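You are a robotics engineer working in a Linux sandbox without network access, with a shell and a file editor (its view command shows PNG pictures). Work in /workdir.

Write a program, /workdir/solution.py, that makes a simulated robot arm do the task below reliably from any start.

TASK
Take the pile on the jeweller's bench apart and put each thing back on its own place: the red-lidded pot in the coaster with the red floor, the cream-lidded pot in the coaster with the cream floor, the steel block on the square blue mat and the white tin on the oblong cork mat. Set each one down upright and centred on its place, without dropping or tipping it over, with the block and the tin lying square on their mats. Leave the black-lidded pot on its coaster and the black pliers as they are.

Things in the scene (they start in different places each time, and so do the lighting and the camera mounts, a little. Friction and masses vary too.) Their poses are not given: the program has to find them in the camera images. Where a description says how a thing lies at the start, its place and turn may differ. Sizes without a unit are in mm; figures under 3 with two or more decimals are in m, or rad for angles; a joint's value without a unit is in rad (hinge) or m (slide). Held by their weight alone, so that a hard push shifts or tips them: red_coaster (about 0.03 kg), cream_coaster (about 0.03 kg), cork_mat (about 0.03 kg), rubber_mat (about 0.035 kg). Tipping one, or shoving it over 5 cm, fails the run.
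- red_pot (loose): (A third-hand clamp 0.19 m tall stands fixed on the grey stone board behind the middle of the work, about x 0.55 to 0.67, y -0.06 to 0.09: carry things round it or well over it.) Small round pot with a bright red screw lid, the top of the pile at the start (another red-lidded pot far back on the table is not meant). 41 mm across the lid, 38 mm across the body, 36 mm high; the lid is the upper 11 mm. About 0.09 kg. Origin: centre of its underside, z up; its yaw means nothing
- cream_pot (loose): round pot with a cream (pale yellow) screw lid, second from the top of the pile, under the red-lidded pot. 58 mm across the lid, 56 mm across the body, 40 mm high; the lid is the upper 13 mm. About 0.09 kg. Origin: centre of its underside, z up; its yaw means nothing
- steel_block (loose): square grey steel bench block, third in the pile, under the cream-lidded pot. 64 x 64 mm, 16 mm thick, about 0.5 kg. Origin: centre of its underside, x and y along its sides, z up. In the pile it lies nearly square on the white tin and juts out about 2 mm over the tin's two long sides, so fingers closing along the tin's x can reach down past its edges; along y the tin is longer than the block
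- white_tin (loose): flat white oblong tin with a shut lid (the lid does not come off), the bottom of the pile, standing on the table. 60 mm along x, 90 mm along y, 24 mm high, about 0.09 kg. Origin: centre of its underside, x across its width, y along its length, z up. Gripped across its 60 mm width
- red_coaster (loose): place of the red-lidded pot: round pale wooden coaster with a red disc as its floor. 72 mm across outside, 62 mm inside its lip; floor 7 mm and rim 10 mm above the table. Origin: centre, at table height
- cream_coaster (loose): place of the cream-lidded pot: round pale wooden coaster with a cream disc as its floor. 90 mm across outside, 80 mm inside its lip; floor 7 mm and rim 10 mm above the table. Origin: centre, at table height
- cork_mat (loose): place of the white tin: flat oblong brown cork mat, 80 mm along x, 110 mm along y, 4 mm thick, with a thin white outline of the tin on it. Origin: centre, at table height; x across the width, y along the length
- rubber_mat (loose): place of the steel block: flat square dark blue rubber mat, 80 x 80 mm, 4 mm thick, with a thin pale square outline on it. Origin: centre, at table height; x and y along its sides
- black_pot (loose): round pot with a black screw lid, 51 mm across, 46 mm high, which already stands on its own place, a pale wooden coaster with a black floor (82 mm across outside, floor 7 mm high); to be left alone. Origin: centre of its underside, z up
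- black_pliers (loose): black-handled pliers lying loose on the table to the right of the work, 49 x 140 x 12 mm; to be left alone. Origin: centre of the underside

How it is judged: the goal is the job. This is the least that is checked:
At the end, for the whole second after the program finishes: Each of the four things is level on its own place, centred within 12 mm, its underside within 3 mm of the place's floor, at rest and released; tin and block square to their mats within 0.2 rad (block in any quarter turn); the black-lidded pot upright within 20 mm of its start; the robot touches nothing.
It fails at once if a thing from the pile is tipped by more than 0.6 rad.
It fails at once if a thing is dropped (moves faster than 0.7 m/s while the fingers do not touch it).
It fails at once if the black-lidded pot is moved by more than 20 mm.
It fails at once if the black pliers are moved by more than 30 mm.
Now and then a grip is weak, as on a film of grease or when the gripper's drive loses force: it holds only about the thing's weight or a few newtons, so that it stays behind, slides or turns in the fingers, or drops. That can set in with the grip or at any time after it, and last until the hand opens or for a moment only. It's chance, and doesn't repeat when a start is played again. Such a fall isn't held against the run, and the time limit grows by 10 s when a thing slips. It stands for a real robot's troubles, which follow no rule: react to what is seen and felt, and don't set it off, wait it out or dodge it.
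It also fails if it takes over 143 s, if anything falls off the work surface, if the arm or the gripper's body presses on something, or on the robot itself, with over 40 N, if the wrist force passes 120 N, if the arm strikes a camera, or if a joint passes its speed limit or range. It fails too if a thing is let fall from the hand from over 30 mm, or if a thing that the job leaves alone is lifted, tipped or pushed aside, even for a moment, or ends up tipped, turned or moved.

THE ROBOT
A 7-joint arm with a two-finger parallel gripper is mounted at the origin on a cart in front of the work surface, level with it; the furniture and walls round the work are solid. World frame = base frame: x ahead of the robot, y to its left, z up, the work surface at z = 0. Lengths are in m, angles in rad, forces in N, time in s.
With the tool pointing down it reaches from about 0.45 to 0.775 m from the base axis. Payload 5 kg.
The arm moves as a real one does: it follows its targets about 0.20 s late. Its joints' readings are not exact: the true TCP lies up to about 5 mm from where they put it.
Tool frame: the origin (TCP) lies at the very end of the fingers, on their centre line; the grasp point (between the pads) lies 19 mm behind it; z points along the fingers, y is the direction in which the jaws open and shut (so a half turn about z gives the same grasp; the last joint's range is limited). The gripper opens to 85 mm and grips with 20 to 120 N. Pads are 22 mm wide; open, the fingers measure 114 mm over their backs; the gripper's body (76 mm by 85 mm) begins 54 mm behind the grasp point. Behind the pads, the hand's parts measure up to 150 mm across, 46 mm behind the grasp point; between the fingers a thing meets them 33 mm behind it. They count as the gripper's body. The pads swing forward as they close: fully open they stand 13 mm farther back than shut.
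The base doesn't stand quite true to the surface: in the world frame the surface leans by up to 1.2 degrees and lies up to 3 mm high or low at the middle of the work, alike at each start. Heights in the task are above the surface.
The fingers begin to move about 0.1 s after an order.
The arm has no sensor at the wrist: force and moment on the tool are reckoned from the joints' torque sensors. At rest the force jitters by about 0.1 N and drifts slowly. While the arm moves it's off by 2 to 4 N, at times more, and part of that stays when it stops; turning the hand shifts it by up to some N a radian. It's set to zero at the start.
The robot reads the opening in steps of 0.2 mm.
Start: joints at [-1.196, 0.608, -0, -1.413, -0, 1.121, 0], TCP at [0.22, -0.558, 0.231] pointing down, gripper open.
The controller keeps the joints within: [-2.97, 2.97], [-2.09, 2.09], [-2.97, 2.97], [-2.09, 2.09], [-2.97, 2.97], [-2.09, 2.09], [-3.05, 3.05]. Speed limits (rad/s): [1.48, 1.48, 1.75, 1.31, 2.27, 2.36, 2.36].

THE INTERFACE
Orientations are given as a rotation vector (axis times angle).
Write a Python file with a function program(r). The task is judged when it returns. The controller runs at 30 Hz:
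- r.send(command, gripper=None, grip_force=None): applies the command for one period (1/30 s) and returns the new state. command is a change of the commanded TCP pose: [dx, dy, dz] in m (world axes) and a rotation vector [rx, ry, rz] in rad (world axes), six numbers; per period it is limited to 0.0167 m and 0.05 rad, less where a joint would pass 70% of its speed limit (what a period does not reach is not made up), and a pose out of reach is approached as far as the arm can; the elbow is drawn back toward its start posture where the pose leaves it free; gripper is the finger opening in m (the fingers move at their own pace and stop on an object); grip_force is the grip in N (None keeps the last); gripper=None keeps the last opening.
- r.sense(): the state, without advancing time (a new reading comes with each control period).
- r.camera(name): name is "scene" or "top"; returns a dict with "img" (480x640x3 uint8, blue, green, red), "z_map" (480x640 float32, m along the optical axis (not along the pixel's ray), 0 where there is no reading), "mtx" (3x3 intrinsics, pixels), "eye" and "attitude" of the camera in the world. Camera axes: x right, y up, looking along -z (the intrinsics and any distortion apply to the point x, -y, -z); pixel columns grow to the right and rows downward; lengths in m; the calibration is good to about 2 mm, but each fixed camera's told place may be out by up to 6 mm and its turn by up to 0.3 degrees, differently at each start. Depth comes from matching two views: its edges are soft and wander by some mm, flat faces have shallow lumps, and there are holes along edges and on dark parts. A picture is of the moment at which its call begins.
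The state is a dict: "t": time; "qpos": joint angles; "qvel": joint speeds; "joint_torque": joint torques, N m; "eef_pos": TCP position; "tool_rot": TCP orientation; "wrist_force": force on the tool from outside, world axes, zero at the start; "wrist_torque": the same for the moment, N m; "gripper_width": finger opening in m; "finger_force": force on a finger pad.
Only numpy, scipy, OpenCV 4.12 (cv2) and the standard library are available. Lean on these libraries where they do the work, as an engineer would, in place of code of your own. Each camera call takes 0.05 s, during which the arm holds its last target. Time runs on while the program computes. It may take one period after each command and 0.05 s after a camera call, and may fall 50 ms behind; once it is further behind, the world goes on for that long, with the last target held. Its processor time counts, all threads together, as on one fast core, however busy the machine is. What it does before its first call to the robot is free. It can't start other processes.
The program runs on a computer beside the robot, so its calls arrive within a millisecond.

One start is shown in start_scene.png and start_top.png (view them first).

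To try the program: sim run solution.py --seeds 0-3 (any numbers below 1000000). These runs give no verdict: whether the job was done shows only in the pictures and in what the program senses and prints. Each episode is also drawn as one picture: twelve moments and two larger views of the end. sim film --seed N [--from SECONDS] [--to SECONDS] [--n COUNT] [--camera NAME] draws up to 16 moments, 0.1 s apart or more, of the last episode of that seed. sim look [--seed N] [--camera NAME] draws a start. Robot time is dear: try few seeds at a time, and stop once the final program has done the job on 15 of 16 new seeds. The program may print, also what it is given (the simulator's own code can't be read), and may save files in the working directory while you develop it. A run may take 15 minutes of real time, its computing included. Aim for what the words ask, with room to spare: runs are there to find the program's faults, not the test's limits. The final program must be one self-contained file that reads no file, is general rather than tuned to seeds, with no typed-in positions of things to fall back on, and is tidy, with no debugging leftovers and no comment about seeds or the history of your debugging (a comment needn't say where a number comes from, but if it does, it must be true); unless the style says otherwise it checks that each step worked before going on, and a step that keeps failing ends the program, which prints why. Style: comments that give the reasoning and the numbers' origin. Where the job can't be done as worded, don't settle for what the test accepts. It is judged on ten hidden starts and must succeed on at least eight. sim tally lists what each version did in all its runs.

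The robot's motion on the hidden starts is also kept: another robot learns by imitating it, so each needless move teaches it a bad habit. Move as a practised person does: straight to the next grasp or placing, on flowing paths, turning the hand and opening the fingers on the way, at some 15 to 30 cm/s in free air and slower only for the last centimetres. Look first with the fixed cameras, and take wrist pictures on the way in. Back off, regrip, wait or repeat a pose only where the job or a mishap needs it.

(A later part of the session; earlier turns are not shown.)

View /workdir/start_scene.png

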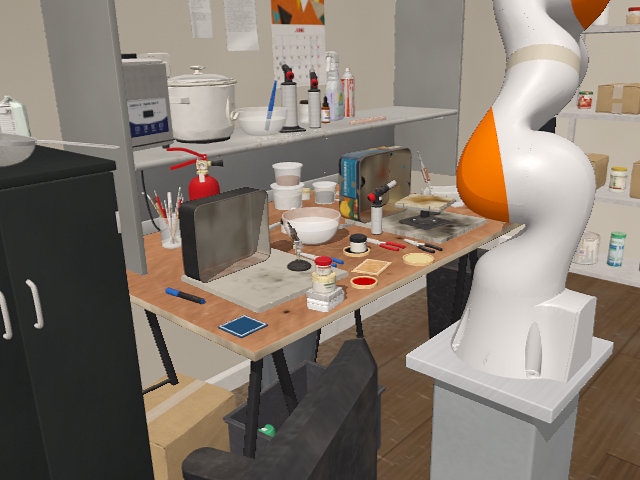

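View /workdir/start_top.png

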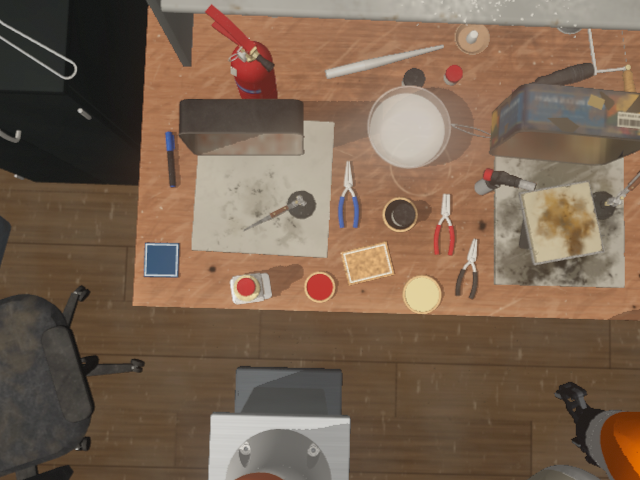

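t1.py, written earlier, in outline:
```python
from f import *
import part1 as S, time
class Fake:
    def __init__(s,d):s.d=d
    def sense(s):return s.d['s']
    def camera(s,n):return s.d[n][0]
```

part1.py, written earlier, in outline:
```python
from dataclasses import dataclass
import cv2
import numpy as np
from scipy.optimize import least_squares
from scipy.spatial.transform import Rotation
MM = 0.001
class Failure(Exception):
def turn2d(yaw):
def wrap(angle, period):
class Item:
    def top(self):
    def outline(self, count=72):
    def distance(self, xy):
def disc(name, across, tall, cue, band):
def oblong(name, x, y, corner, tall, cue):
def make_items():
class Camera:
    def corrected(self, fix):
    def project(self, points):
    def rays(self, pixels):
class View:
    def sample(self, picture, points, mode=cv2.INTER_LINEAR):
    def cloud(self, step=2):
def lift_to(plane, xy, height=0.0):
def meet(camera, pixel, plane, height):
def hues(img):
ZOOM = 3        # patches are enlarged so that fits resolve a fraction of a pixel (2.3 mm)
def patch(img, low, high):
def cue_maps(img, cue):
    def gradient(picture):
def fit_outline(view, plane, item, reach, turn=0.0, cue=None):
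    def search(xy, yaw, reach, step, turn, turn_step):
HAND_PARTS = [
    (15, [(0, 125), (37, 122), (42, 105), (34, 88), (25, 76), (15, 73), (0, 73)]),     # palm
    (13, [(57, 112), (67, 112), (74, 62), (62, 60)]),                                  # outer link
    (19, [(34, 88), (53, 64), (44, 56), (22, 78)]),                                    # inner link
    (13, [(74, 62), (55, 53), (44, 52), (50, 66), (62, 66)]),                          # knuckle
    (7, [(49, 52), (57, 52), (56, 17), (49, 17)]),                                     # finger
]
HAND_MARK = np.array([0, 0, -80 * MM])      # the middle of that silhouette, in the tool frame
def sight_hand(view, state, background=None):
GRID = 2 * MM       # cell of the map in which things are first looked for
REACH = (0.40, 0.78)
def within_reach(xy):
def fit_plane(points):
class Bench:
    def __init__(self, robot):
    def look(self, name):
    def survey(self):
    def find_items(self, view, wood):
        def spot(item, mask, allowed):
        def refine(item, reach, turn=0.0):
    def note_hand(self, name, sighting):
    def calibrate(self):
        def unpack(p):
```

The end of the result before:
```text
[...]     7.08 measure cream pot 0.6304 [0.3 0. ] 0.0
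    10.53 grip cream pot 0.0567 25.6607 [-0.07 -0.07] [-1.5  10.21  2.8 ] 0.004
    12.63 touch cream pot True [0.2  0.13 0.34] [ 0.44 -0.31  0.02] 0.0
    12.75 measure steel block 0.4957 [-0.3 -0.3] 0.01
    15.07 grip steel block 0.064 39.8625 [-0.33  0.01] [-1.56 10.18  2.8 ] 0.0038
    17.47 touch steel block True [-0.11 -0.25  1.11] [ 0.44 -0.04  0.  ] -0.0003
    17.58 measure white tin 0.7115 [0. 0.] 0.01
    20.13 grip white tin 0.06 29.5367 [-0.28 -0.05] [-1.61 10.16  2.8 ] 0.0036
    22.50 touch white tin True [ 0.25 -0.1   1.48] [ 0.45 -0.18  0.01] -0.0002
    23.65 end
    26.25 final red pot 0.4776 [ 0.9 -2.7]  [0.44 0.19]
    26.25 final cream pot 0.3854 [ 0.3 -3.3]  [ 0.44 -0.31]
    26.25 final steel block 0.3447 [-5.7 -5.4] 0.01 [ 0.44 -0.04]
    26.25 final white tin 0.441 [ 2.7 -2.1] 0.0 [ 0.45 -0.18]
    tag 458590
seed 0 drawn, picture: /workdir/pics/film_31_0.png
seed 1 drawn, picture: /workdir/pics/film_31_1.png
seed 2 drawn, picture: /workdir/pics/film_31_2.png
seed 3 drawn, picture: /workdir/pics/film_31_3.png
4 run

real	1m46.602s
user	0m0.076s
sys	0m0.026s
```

```bash
cd /workdir; cat > L.py <<'E'
import pickle,sys,numpy as np
np.set_printoptions(precision=1,suppress=True,linewidth=200)
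log=pickle.load(open('d/r_%s.pkl'%sys.argv[1],'rb'))[0]
for c,g,s in log[::int(sys.argv[4]) if len(sys.argv)>4 else 1]:
    if float(sys.argv[2])<=s['t']<=float(sys.argv[3]):print('%.2f'%s['t'],np.array(c[:3])*30000,s['eef_pos']*1000,'g%.0f w%.1f f%.1f'%(g*1000,s['gripper_width']*1000,s['finger_force']),s['wrist_force'])
E
python3 L.py 456902 15.7 16.6; python3 L.py 457157 2.9 7.2
cat > fin.py <<'E'
import pickle,sys,numpy as np,cv2
from t1 import draw
import part1 as S
rows=[]
for tag in sys.argv[1:]:
    log,pics,T,P,plane,cams,bias=pickle.load(open('d/r_%s.pkl'%tag,'rb'))
    class b:pass
    b.plane=plane;b.cameras={k:S.Camera(**v) for k,v in cams.items()}
    its=[S.Item(**{**t,'xy':p['xy']}) for t,p in zip(T,P)]
    rows.append(np.hstack(draw(b,pics[-2][2],'top',[[i] for i in its],4)+draw(b,pics[-1][2],'scene',[[i] for i in its],4)))
cv2.imwrite('a.png',np.vstack(rows))
E
python3 fin.py 457157 456902 443375 458590
```

View /workdir/a.png

View /workdir/pics/film_31_1.png

```text
15.78 [0. 0. 0.] [456.9 134.3  27.4] g0 w84.9 f0.0 [-0.2  0.5  0.2]
15.81 [0. 0. 0.] [456.9 134.3  27.4] g0 w84.9 f0.0 [-0.2  0.6  0.2]
15.84 [0. 0. 0.] [456.9 134.3  27.3] g0 w84.9 f0.0 [-0.3  0.4  0.2]
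15.88 [0. 0. 0.] [456.9 134.3  27.4] g0 w81.6 f0.0 [-0.3  0.5  0.1]
15.91 [0. 0. 0.] [456.9 134.3  27.4] g0 w77.3 f0.0 [-0.3  0.6  0.1]
15.94 [0. 0. 0.] [456.7 134.2  27.3] g0 w72.7 f0.0 [-2.6 -0.4 -0.2]
15.97 [0. 0. 0.] [456.7 134.2  27.3] g0 w68.2 f0.4 [-1.3  0.1  0.8]
16.01 [0. 0. 0.] [456.7 134.2  27.3] g0 w63.5 f15.9 [-1.4 -0.7 22.1]
16.04 [0. 0. 0.] [456.9 134.3  27.6] g0 w63.0 f39.7 [-5.3 -1.1 16.8]
16.07 [0. 0. 0.] [456.9 134.3  27.6] g0 w63.0 f40.5 [-3.7 -0.7 14.6]
16.11 [0. 0. 0.] [456.9 134.3  27.6] g0 w63.0 f40.5 [-3.8 -0.9 15.2]
16.14 [ 0.4 -6.  45.3] [456.9 134.3  27.6] g0 w63.0 f40.5 [-3.7 -0.7 15. ]
16.18 [  0.7 -10.2  73.4] [456.9 134.3  27.6] g0 w63.0 f40.6 [-3.4 -0.6 12.6]
16.21 [  1.1 -16.6 102.8] [456.9 134.3  27.7] g0 w63.0 f43.9 [-1.   0.8 -0.9]
16.24 [  1.9 -29.1 130.9] [456.8 134.1  28.1] g0 w62.8 f44.8 [-0.5  0.7 -5.2]
16.27 [  3.4 -52.5 146.8] [456.8 134.   29.1] g0 w62.8 f44.8 [-0.5  1.3 -5.8]
16.31 [  4.7 -71.1 118.5] [456.7 133.7  30.6] g0 w62.8 f44.7 [-0.5  1.4 -6.1]
16.34 [  6.  -91.3  94.7] [456.7 133.2  32.9] g0 w62.6 f44.7 [-0.4  1.2 -5.6]
16.38 [   7.9 -120.    78.7] [456.8 132.4  35.6] g0 w62.3 f44.6 [-0.6  1.  -5.1]
16.41 [  10.4 -158.    65.3] [456.9 131.2  38.6] g0 w61.6 f44.2 [-0.5  1.4 -4.5]
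16.44 [  12.8 -194.5   51.2] [457.4 129.6  41.7] g0 w57.9 f0.0 [4.  3.  0.6]
16.48 [ 0.   0.  47.5] [457.5 127.2  44.7] g85 w53.1 f0.0 [-0.5  1.7  0.2]
16.51 [ 0.   0.  75.4] [457.7 124.2  47.5] g85 w48.0 f0.0 [-0.5  0.4  0.3]
16.54 [  0.    0.  106.1] [458.  121.1  50.1] g85 w42.8 f0.0 [-0.5  0.2  0.4]
16.57 [  0.    0.  135.9] [458.1 118.3  52.6] g85 w46.3 f0.0 [-0.4 -0.3  0.1]
2.91 [  1.5   3.5 -77.3] [436.8 -40.2 120.3] g85 w85.1 f0.0 [ 0.4  0.7 -0.4]
2.94 [  1.    2.4 -68. ] [437.5 -38.2 116.8] g85 w85.1 f0.0 [ 0.7  1.2 -0.3]
2.98 [  0.7   1.8 -59.3] [438.  -36.6 113.4] g85 w85.1 f0.0 [ 0.4  1.3 -0.6]
3.01 [  0.6   1.3 -51.8] [438.5 -35.4 110.3] g85 w85.1 f0.0 [-0.   1.  -0.9]
3.04 [  0.5   1.1 -45.3] [438.8 -34.5 107.3] g85 w85.1 f0.0 [ 0.5  1.3 -1. ]
3.08 [  0.2   0.5 -19.1] [439.  -33.8 104.6] g85 w85.1 f0.0 [ 1.1  0.9 -1.4]
3.11 [0. 0. 0.] [439.2 -33.3 102.1] g85 w85.1 f0.0 [ 1.   0.9 -1.4]
3.14 [0. 0. 0.] [439.3 -32.9 100. ] g85 w85.1 f0.0 [ 0.6 -0.1 -1.6]
3.17 [0. 0. 0.] [439.4 -32.7  98.3] g85 w85.1 f0.0 [ 0.5  0.2 -1.6]
3.21 [0. 0. 0.] [439.4 -32.4  96.9] g85 w85.1 f0.0 [ 0.5  0.  -1.5]
3.24 [0. 0. 0.] [439.5 -32.3  95.8] g85 w85.1 f0.0 [ 0.5  0.  -0.9]
3.27 [0. 0. 0.] [439.5 -32.2  95. ] g85 w85.1 f0.0 [ 0.4  0.1 -0.6]
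3.31 [0. 0. 0.] [439.5 -32.1  94.4] g85 w85.1 f0.0 [ 0.3  0.  -0.8]
3.39 [0. 0. 0.] [439.6 -32.   93.5] g0 w85.1 f0.0 [ 0.2 -0.  -0.4]
3.42 [0. 0. 0.] [439.6 -32.   93.3] g0 w85.1 f0.0 [ 0.1 -0.1 -0.6]
3.46 [0. 0. 0.] [439.6 -31.9  93.1] g0 w85.1 f0.0 [-0.1  0.1 -0.2]
3.49 [0. 0. 0.] [439.6 -31.9  93. ] g0 w81.6 f0.0 [-0.2  0.1 -0.3]
3.52 [0. 0. 0.] [439.6 -31.9  92.9] g0 w77.3 f0.0 [-0.1  0.2 -0.4]
3.56 [0. 0. 0.] [439.7 -31.9  92.9] g0 w72.7 f0.0 [-0.2  0.2 -0.3]
3.59 [0. 0. 0.] [439.7 -31.9  92.8] g0 w68.2 f0.0 [-0.2  0.2 -0.4]
3.62 [0. 0. 0.] [439.7 -31.9  92.8] g0 w63.5 f0.0 [-0.2  0.1 -0.3]
3.66 [0. 0. 0.] [439.7 -31.9  92.8] g0 w58.6 f0.0 [-0.2  0.1 -0.3]
3.69 [0. 0. 0.] [439.7 -31.9  92.8] g0 w53.6 f0.0 [-0.2  0.1 -0.5]
3.73 [0. 0. 0.] [439.7 -31.9  92.8] g0 w48.5 f0.0 [-0.3  0.1 -0.4]
3.76 [0. 0. 0.] [439.7 -31.9  92.7] g0 w43.5 f0.0 [-0.2  0.1 -0.4]
3.79 [0. 0. 0.] [439.6 -31.9  92.7] g0 w38.6 f26.9 [-1.3  1.  14.3]
3.83 [0. 0. 0.] [439.7 -31.9  92.8] g0 w38.6 f24.3 [-1.7  0.4  6.6]
3.86 [0. 0. 0.] [439.7 -31.9  92.8] g0 w38.6 f24.3 [-1.3  0.3  6.3]
3.89 [ 0.2 -6.1 44.8] [439.7 -31.9  92.8] g0 w38.6 f24.3 [-1.3  0.3  6.2]
3.92 [  0.4 -10.4  73. ] [439.7 -31.9  92.9] g0 w38.6 f24.5 [-1.2  0.4  4.3]
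3.96 [  0.7 -17.3 102.2] [439.7 -32.   93. ] g0 w38.6 f25.2 [-0.3  0.  -1.9]
3.99 [  1.3 -31.3 129.8] [439.6 -32.   93.5] g0 w38.6 f25.2 [-0.4  0.4 -2. ]
4.03 [  2.2 -53.4 131. ] [439.6 -32.1  94.5] g0 w38.6 f25.2 [-0.3  0.8 -2.4]
4.06 [  2.8 -68.2  95.8] [439.6 -32.4  96. ] g0 w38.6 f25.2 [-0.5  1.3 -2.5]
4.09 [  3.5 -86.1  70. ] [439.6 -33.   98.2] g0 w38.6 f25.2 [-0.5  1.6 -2.3]
4.12 [   4.6 -112.2   50. ] [439.7 -33.8 100.7] g0 w38.6 f25.2 [-0.1  1.  -1.8]
4.16 [   6.  -147.3   30.1] [439.8 -35.  103.4] g0 w38.6 f25.2 [-0.2  1.7 -1.3]
4.19 [   7.4 -180.5    8.8] [439.9 -36.7 106. ] g0 w38.6 f25.2 [-0.5  2.1 -1.4]
4.22 [   8.6 -210.6   -9.4] [440.1 -38.9 108.4] g0 w38.6 f25.2 [ 0.3  2.2 -0.8]
4.26 [   9.8 -239.8  -24.2] [440.3 -41.9 110.5] g0 w38.6 f25.2 [ 0.6  1.8 -0.7]
4.29 [  10.9 -267.7  -37.6] [440.5 -45.6 112.1] g0 w38.6 f25.2 [ 0.1  2.2 -0.9]
4.33 [  11.3 -275.5  -48.6] [440.7 -50.1 113.3] g0 w38.6 f25.2 [-0.7  2.5 -1.4]
4.36 [  11.2 -273.7  -58. ] [441.  -55.5 113.9] g0 w38.6 f25.2 [-0.8  1.9 -1.9]
4.39 [  11.1 -271.9  -65.7] [441.4 -61.7 114.1] g0 w38.6 f25.2 [-1.1  1.8 -1.6]
4.42 [  11.1 -270.7  -70.7] [441.8 -68.6 113.9] g0 w38.6 f25.2 [-0.6  2.  -1.3]
4.46 [  11.  -270.   -73.3] [442.2 -76.  113.2] g0 w38.6 f25.2 [-0.   1.1 -0.7]
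4.49 [  11.  -269.7  -74.3] [442.6 -83.9 112.1] g0 w38.6 f25.2 [-0.1  1.  -0.4]
4.53 [  11.  -269.7  -74.6] [443.  -92.  110.8] g0 w38.6 f25.2 [-0.6  0.4  0.2]
4.56 [  11.  -269.6  -74.7] [ 443.4 -100.4  109.2] g0 w38.6 f25.2 [-0.4  0.9 -0.8]
4.59 [  11.  -269.6  -74.7] [ 443.8 -108.9  107.3] g0 w38.6 f25.2 [-0.7  0.6 -0.8]
4.62 [  11.  -269.6  -74.7] [ 444.2 -117.6  105.3] g0 w38.6 f25.2 [-1.2  0.5 -0.9]
4.66 [  11.  -269.6  -74.7] [ 444.6 -126.4  103.2] g0 w38.6 f25.2 [-1.2  0.5 -1.3]
4.69 [  11.  -269.6  -74.7] [ 445.  -135.2  101. ] g0 w38.6 f25.2 [-0.8  0.9 -0.9]
4.72 [  11.  -269.6  -74.7] [ 445.4 -144.    98.7] g0 w38.6 f25.2 [-0.9  0.9 -1. ]
4.76 [  11.  -269.6  -74.7] [ 445.8 -152.9   96.4] g0 w38.6 f25.2 [-0.1  0.3 -2. ]
4.79 [  11.  -269.6  -74.7] [ 446.2 -161.8   94. ] g0 w38.6 f25.2 [-1.2  0.6 -1.8]
4.83 [  11.  -269.6  -74.7] [ 446.6 -170.8   91.6] g0 w38.6 f25.2 [-0.6  0.5 -1.5]
4.86 [  11.  -269.6  -74.7] [ 446.9 -179.7   89.2] g0 w38.6 f25.2 [-0.7  0.  -1.7]
4.89 [  11.  -269.6  -74.7] [ 447.3 -188.7   86.7] g0 w38.6 f25.2 [-0.6  1.  -1.8]
4.92 [  11.  -269.6  -74.7] [ 447.7 -197.7   84.3] g0 w38.6 f25.2 [-0.4  1.2 -1.9]
4.96 [  11.  -269.6  -74.7] [ 448.1 -206.6   81.8] g0 w38.6 f25.2 [-1.2  0.8 -2.2]
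4.99 [  11.  -269.6  -74.8] [ 448.4 -215.6   79.4] g0 w38.6 f25.2 [-1.   0.5 -1.6]
5.03 [  10.6 -260.   -72.6] [ 448.8 -224.6   76.9] g0 w38.6 f25.2 [-1.1  0.5 -1.3]
5.06 [   9.5 -231.9  -66.4] [ 449.2 -233.6   74.4] g0 w38.6 f25.2 [ 0.1  0.1 -1.3]
5.09 [   8.4 -205.4  -62.5] [ 449.5 -242.5   71.9] g0 w38.6 f25.2 [-0.6  0.1 -1.3]
5.12 [   7.4 -180.7  -61.8] [ 449.9 -251.3   69.5] g0 w38.6 f25.2 [-0.7 -0.4 -1.5]
5.16 [   6.4 -157.3  -64.4] [ 450.2 -259.8   67.1] g0 w38.6 f25.2 [-1.5 -0.9 -1.3]
5.19 [   5.5 -134.2  -69.6] [ 450.4 -268.    64.8] g0 w38.6 f25.2 [-1.4 -1.6 -0.3]
5.22 [   4.5 -111.   -76.1] [ 450.7 -275.5   62.5] g0 w38.6 f25.2 [-0.7 -1.  -0.3]
5.26 [  3.6 -87.6 -81.5] [ 450.8 -282.6   60.2] g0 w38.6 f25.2 [-0.7 -1.5 -0.7]
5.29 [  2.7 -65.8 -83.7] [ 451.  -288.9   57.9] g0 w38.6 f25.2 [-0.5 -0.9 -0.9]
5.33 [  1.9 -47.6 -82. ] [ 451.1 -294.6   55.5] g0 w38.6 f25.2 [-0.4 -0.5 -2.3]
5.36 [  1.4 -33.8 -77.4] [ 451.2 -299.6   53.1] g0 w38.6 f25.2 [-0.6 -0.5 -1.1]
5.39 [  1.  -23.9 -71.2] [ 451.3 -304.    50.6] g0 w38.6 f25.2 [-0.3 -0.4 -1. ]
5.42 [  0.7 -17.  -64.6] [ 451.3 -307.6   48. ] g0 w38.6 f25.2 [-0.6 -1.1 -1.1]
5.46 [  0.5 -12.3 -58.2] [ 451.4 -310.6   45.5] g0 w38.6 f25.2 [-0.6 -1.1 -1.2]
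5.49 [  0.4  -9.1 -52.2] [ 451.4 -313.    43. ] g0 w38.6 f25.2 [-0.3 -0.9 -1.4]
5.53 [  0.3  -6.8 -46.7] [ 451.4 -315.    40.5] g0 w38.6 f25.2 [-0.3 -1.  -1.4]
5.56 [  0.2  -5.2 -41.7] [ 451.4 -316.6   38.3] g0 w38.6 f25.2 [-0.4 -0.5 -1.4]
5.59 [  0.2  -4.  -37.1] [ 451.4 -317.9   36.1] g0 w38.6 f25.2 [-0.9 -0.4 -1.7]
5.62 [  0.1  -3.1 -32.9] [ 451.4 -318.8   34.1] g0 w38.6 f25.2 [-0.7 -0.  -1.8]
5.66 [  0.1  -2.5 -29.4] [ 451.4 -319.6   32.2] g0 w38.6 f25.2 [-0.6 -0.2 -1.6]
5.69 [  0.1  -2.  -26.2] [ 451.5 -320.2   30.5] g0 w38.6 f25.2 [-0.7 -0.5 -1.8]
5.72 [  0.1  -1.6 -23.5] [ 451.5 -320.7   28.9] g0 w38.6 f25.2 [-0.  -0.5 -1.5]
5.76 [  0.1  -1.3 -20.9] [ 451.5 -321.    27.5] g0 w38.6 f25.2 [-0.3  0.  -1.6]
5.79 [  0.   -1.1 -18.1] [ 451.5 -321.3   26.3] g0 w38.6 f25.2 [-0.3  0.  -1.5]
5.83 [  0.   -0.9 -16.8] [ 451.5 -321.5   25.1] g0 w38.6 f25.2 [-0.6  0.2 -1.8]
5.86 [  0.   -0.7 -14.2] [ 451.5 -321.7   24.1] g0 w38.6 f25.2 [-0.2  0.5 -1.6]
5.89 [  0.   -0.7 -13.6] [ 451.5 -321.9   23.1] g0 w38.6 f25.2 [-0.1  0.2 -1.6]
5.92 [  0.   -0.5 -10.9] [ 451.5 -322.    22.3] g0 w38.6 f25.2 [-0.1  0.1 -1.6]
5.96 [  0.   -0.5 -10.9] [ 451.5 -322.1   21.6] g0 w38.6 f25.2 [-0.2 -0.1 -1.6]
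5.99 [  0.   -0.5 -10.4] [ 451.5 -322.2   20.9] g0 w38.6 f25.2 [-0.2  0.3 -1.5]
6.03 [  0.   -0.4 -10. ] [ 451.5 -322.2   20.3] g0 w38.6 f25.2 [-0.3  0.4 -1.5]
6.06 [  0.   -0.4 -10. ] [ 451.5 -322.3   19.8] g0 w38.6 f25.2 [-0.2  0.4 -1.6]
6.09 [  0.   -0.4 -10. ] [ 451.5 -322.3   19.3] g0 w38.6 f25.2 [-0.2  0.5 -1.8]
6.12 [  0.   -0.4 -10. ] [ 451.5 -322.3   18.9] g0 w38.6 f25.2 [-0.2  0.5 -1.8]
6.16 [  0.   -0.4 -10. ] [ 451.5 -322.4   18.4] g0 w38.6 f25.2 [-0.2  0.7 -1.8]
6.19 [  0.   -0.4 -10. ] [ 451.5 -322.4   18. ] g0 w38.6 f25.2 [-0.1  0.4 -1.8]
6.22 [  0.   -0.4 -10. ] [ 451.5 -322.4   17.7] g0 w38.6 f25.2 [-0.1  0.3 -1.7]
6.26 [  0.   -0.4 -10. ] [ 451.5 -322.4   17.3] g0 w38.6 f25.2 [-0.   0.4 -1.8]
6.29 [  0.   -0.3 -10. ] [ 451.5 -322.4   16.9] g0 w38.6 f25.2 [-0.   0.4 -1.8]
6.33 [  0.   -0.3 -10. ] [ 451.5 -322.4   16.6] g0 w38.6 f25.2 [-0.   0.5 -1.7]
6.36 [  0.   -0.3 -10. ] [ 451.5 -322.5   16.2] g0 w38.6 f25.2 [ 0.1  0.6 -1.7]
6.39 [  0.   -0.3 -10. ] [ 451.5 -322.5   15.9] g0 w38.6 f26.1 [-2.3  2.3 13.4]
6.42 [-0.8  2.8 65.9] [ 451.6 -322.5   15.8] g0 w38.6 f26.8 [-5.1  4.4 24.9]
6.46 [0. 0. 0.] [ 451.6 -322.5   15.7] g51 w38.6 f27.2 [-6.7  5.6 31.9]
6.54 [0. 0. 0.] [ 451.7 -322.6   15.8] g51 w40.0 f0.0 [ 1.2 -0.2 -1.1]
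6.58 [0. 0. 0.] [ 451.6 -322.6   15.7] g51 w44.5 f0.0 [-0.2  0.7 -0.9]
6.61 [0. 0. 0.] [ 451.6 -322.5   15.8] g51 w49.2 f0.0 [-0.   0.7 -0.8]
6.64 [-0.   1.  47.2] [ 451.5 -322.5   15.8] g51 w50.5 f0.0 [-0.   0.6 -0.6]
6.67 [-0.1  1.7 75.1] [ 451.5 -322.5   15.9] g51 w50.6 f0.0 [-0.1  0.7 -1. ]
6.71 [ -0.1   3.  105.6] [ 451.5 -322.5   16.2] g51 w50.6 f0.0 [ 0.   0.8 -1.6]
6.74 [ -0.3   5.9 135.5] [ 451.5 -322.4   16.7] g51 w50.6 f0.0 [-0.2  0.8 -1.8]
6.78 [ -0.6  12.9 164.9] [ 451.4 -322.4   17.8] g51 w50.6 f0.0 [-0.4  0.7 -2.2]
6.81 [ -1.4  29.  186.9] [ 451.4 -322.3   19.5] g51 w50.6 f0.0 [-0.7  0.6 -2.7]
6.84 [ -2.4  48.3 160.9] [ 451.4 -322.2   21.9] g51 w50.6 f0.0 [-0.7  0.6 -3.3]
6.88 [ -3.2  66.  125.1] [ 451.4 -322.    25. ] g51 w50.6 f0.0 [-0.8  0.9 -2.5]
6.91 [-4.2 85.6 99.7] [ 451.4 -321.5   28.8] g51 w50.6 f0.0 [-0.8  0.6 -1.2]
6.94 [ -5.5 112.   82.5] [ 451.4 -320.8   32.8] g51 w50.6 f0.0 [-0.7  0.  -0.7]
6.97 [ -7.3 148.8  69.3] [ 451.4 -319.8   36.9] g51 w50.6 f0.0 [-0.9 -0.1 -0.3]
7.01 [ -9.2 186.5  55.1] [ 451.4 -318.2   40.9] g85 w50.6 f0.0 [-0.9 -0.9 -0.9]
7.04 [-10.8 220.2  43.8] [ 451.3 -316.1   44.6] g85 w50.6 f0.0 [-0.9 -1.4 -0.5]
7.08 [-12.4 251.8  37.9] [ 451.2 -313.2   48. ] g85 w50.6 f0.0 [-0.9 -1.2 -0.2]
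7.11 [-13.6 275.6  36. ] [ 451.1 -309.4   51. ] g85 w54.1 f0.0 [-1.2 -1.1  0.1]
7.14 [-13.6 277.5  34.5] [ 450.9 -304.8   53.6] g85 w58.8 f0.0 [-0.9 -0.9  0.4]
7.17 [-13.7 277.6  34.1] [ 450.7 -299.2   55.9] g85 w63.7 f0.0 [-0.6 -0.9  0.3]
```

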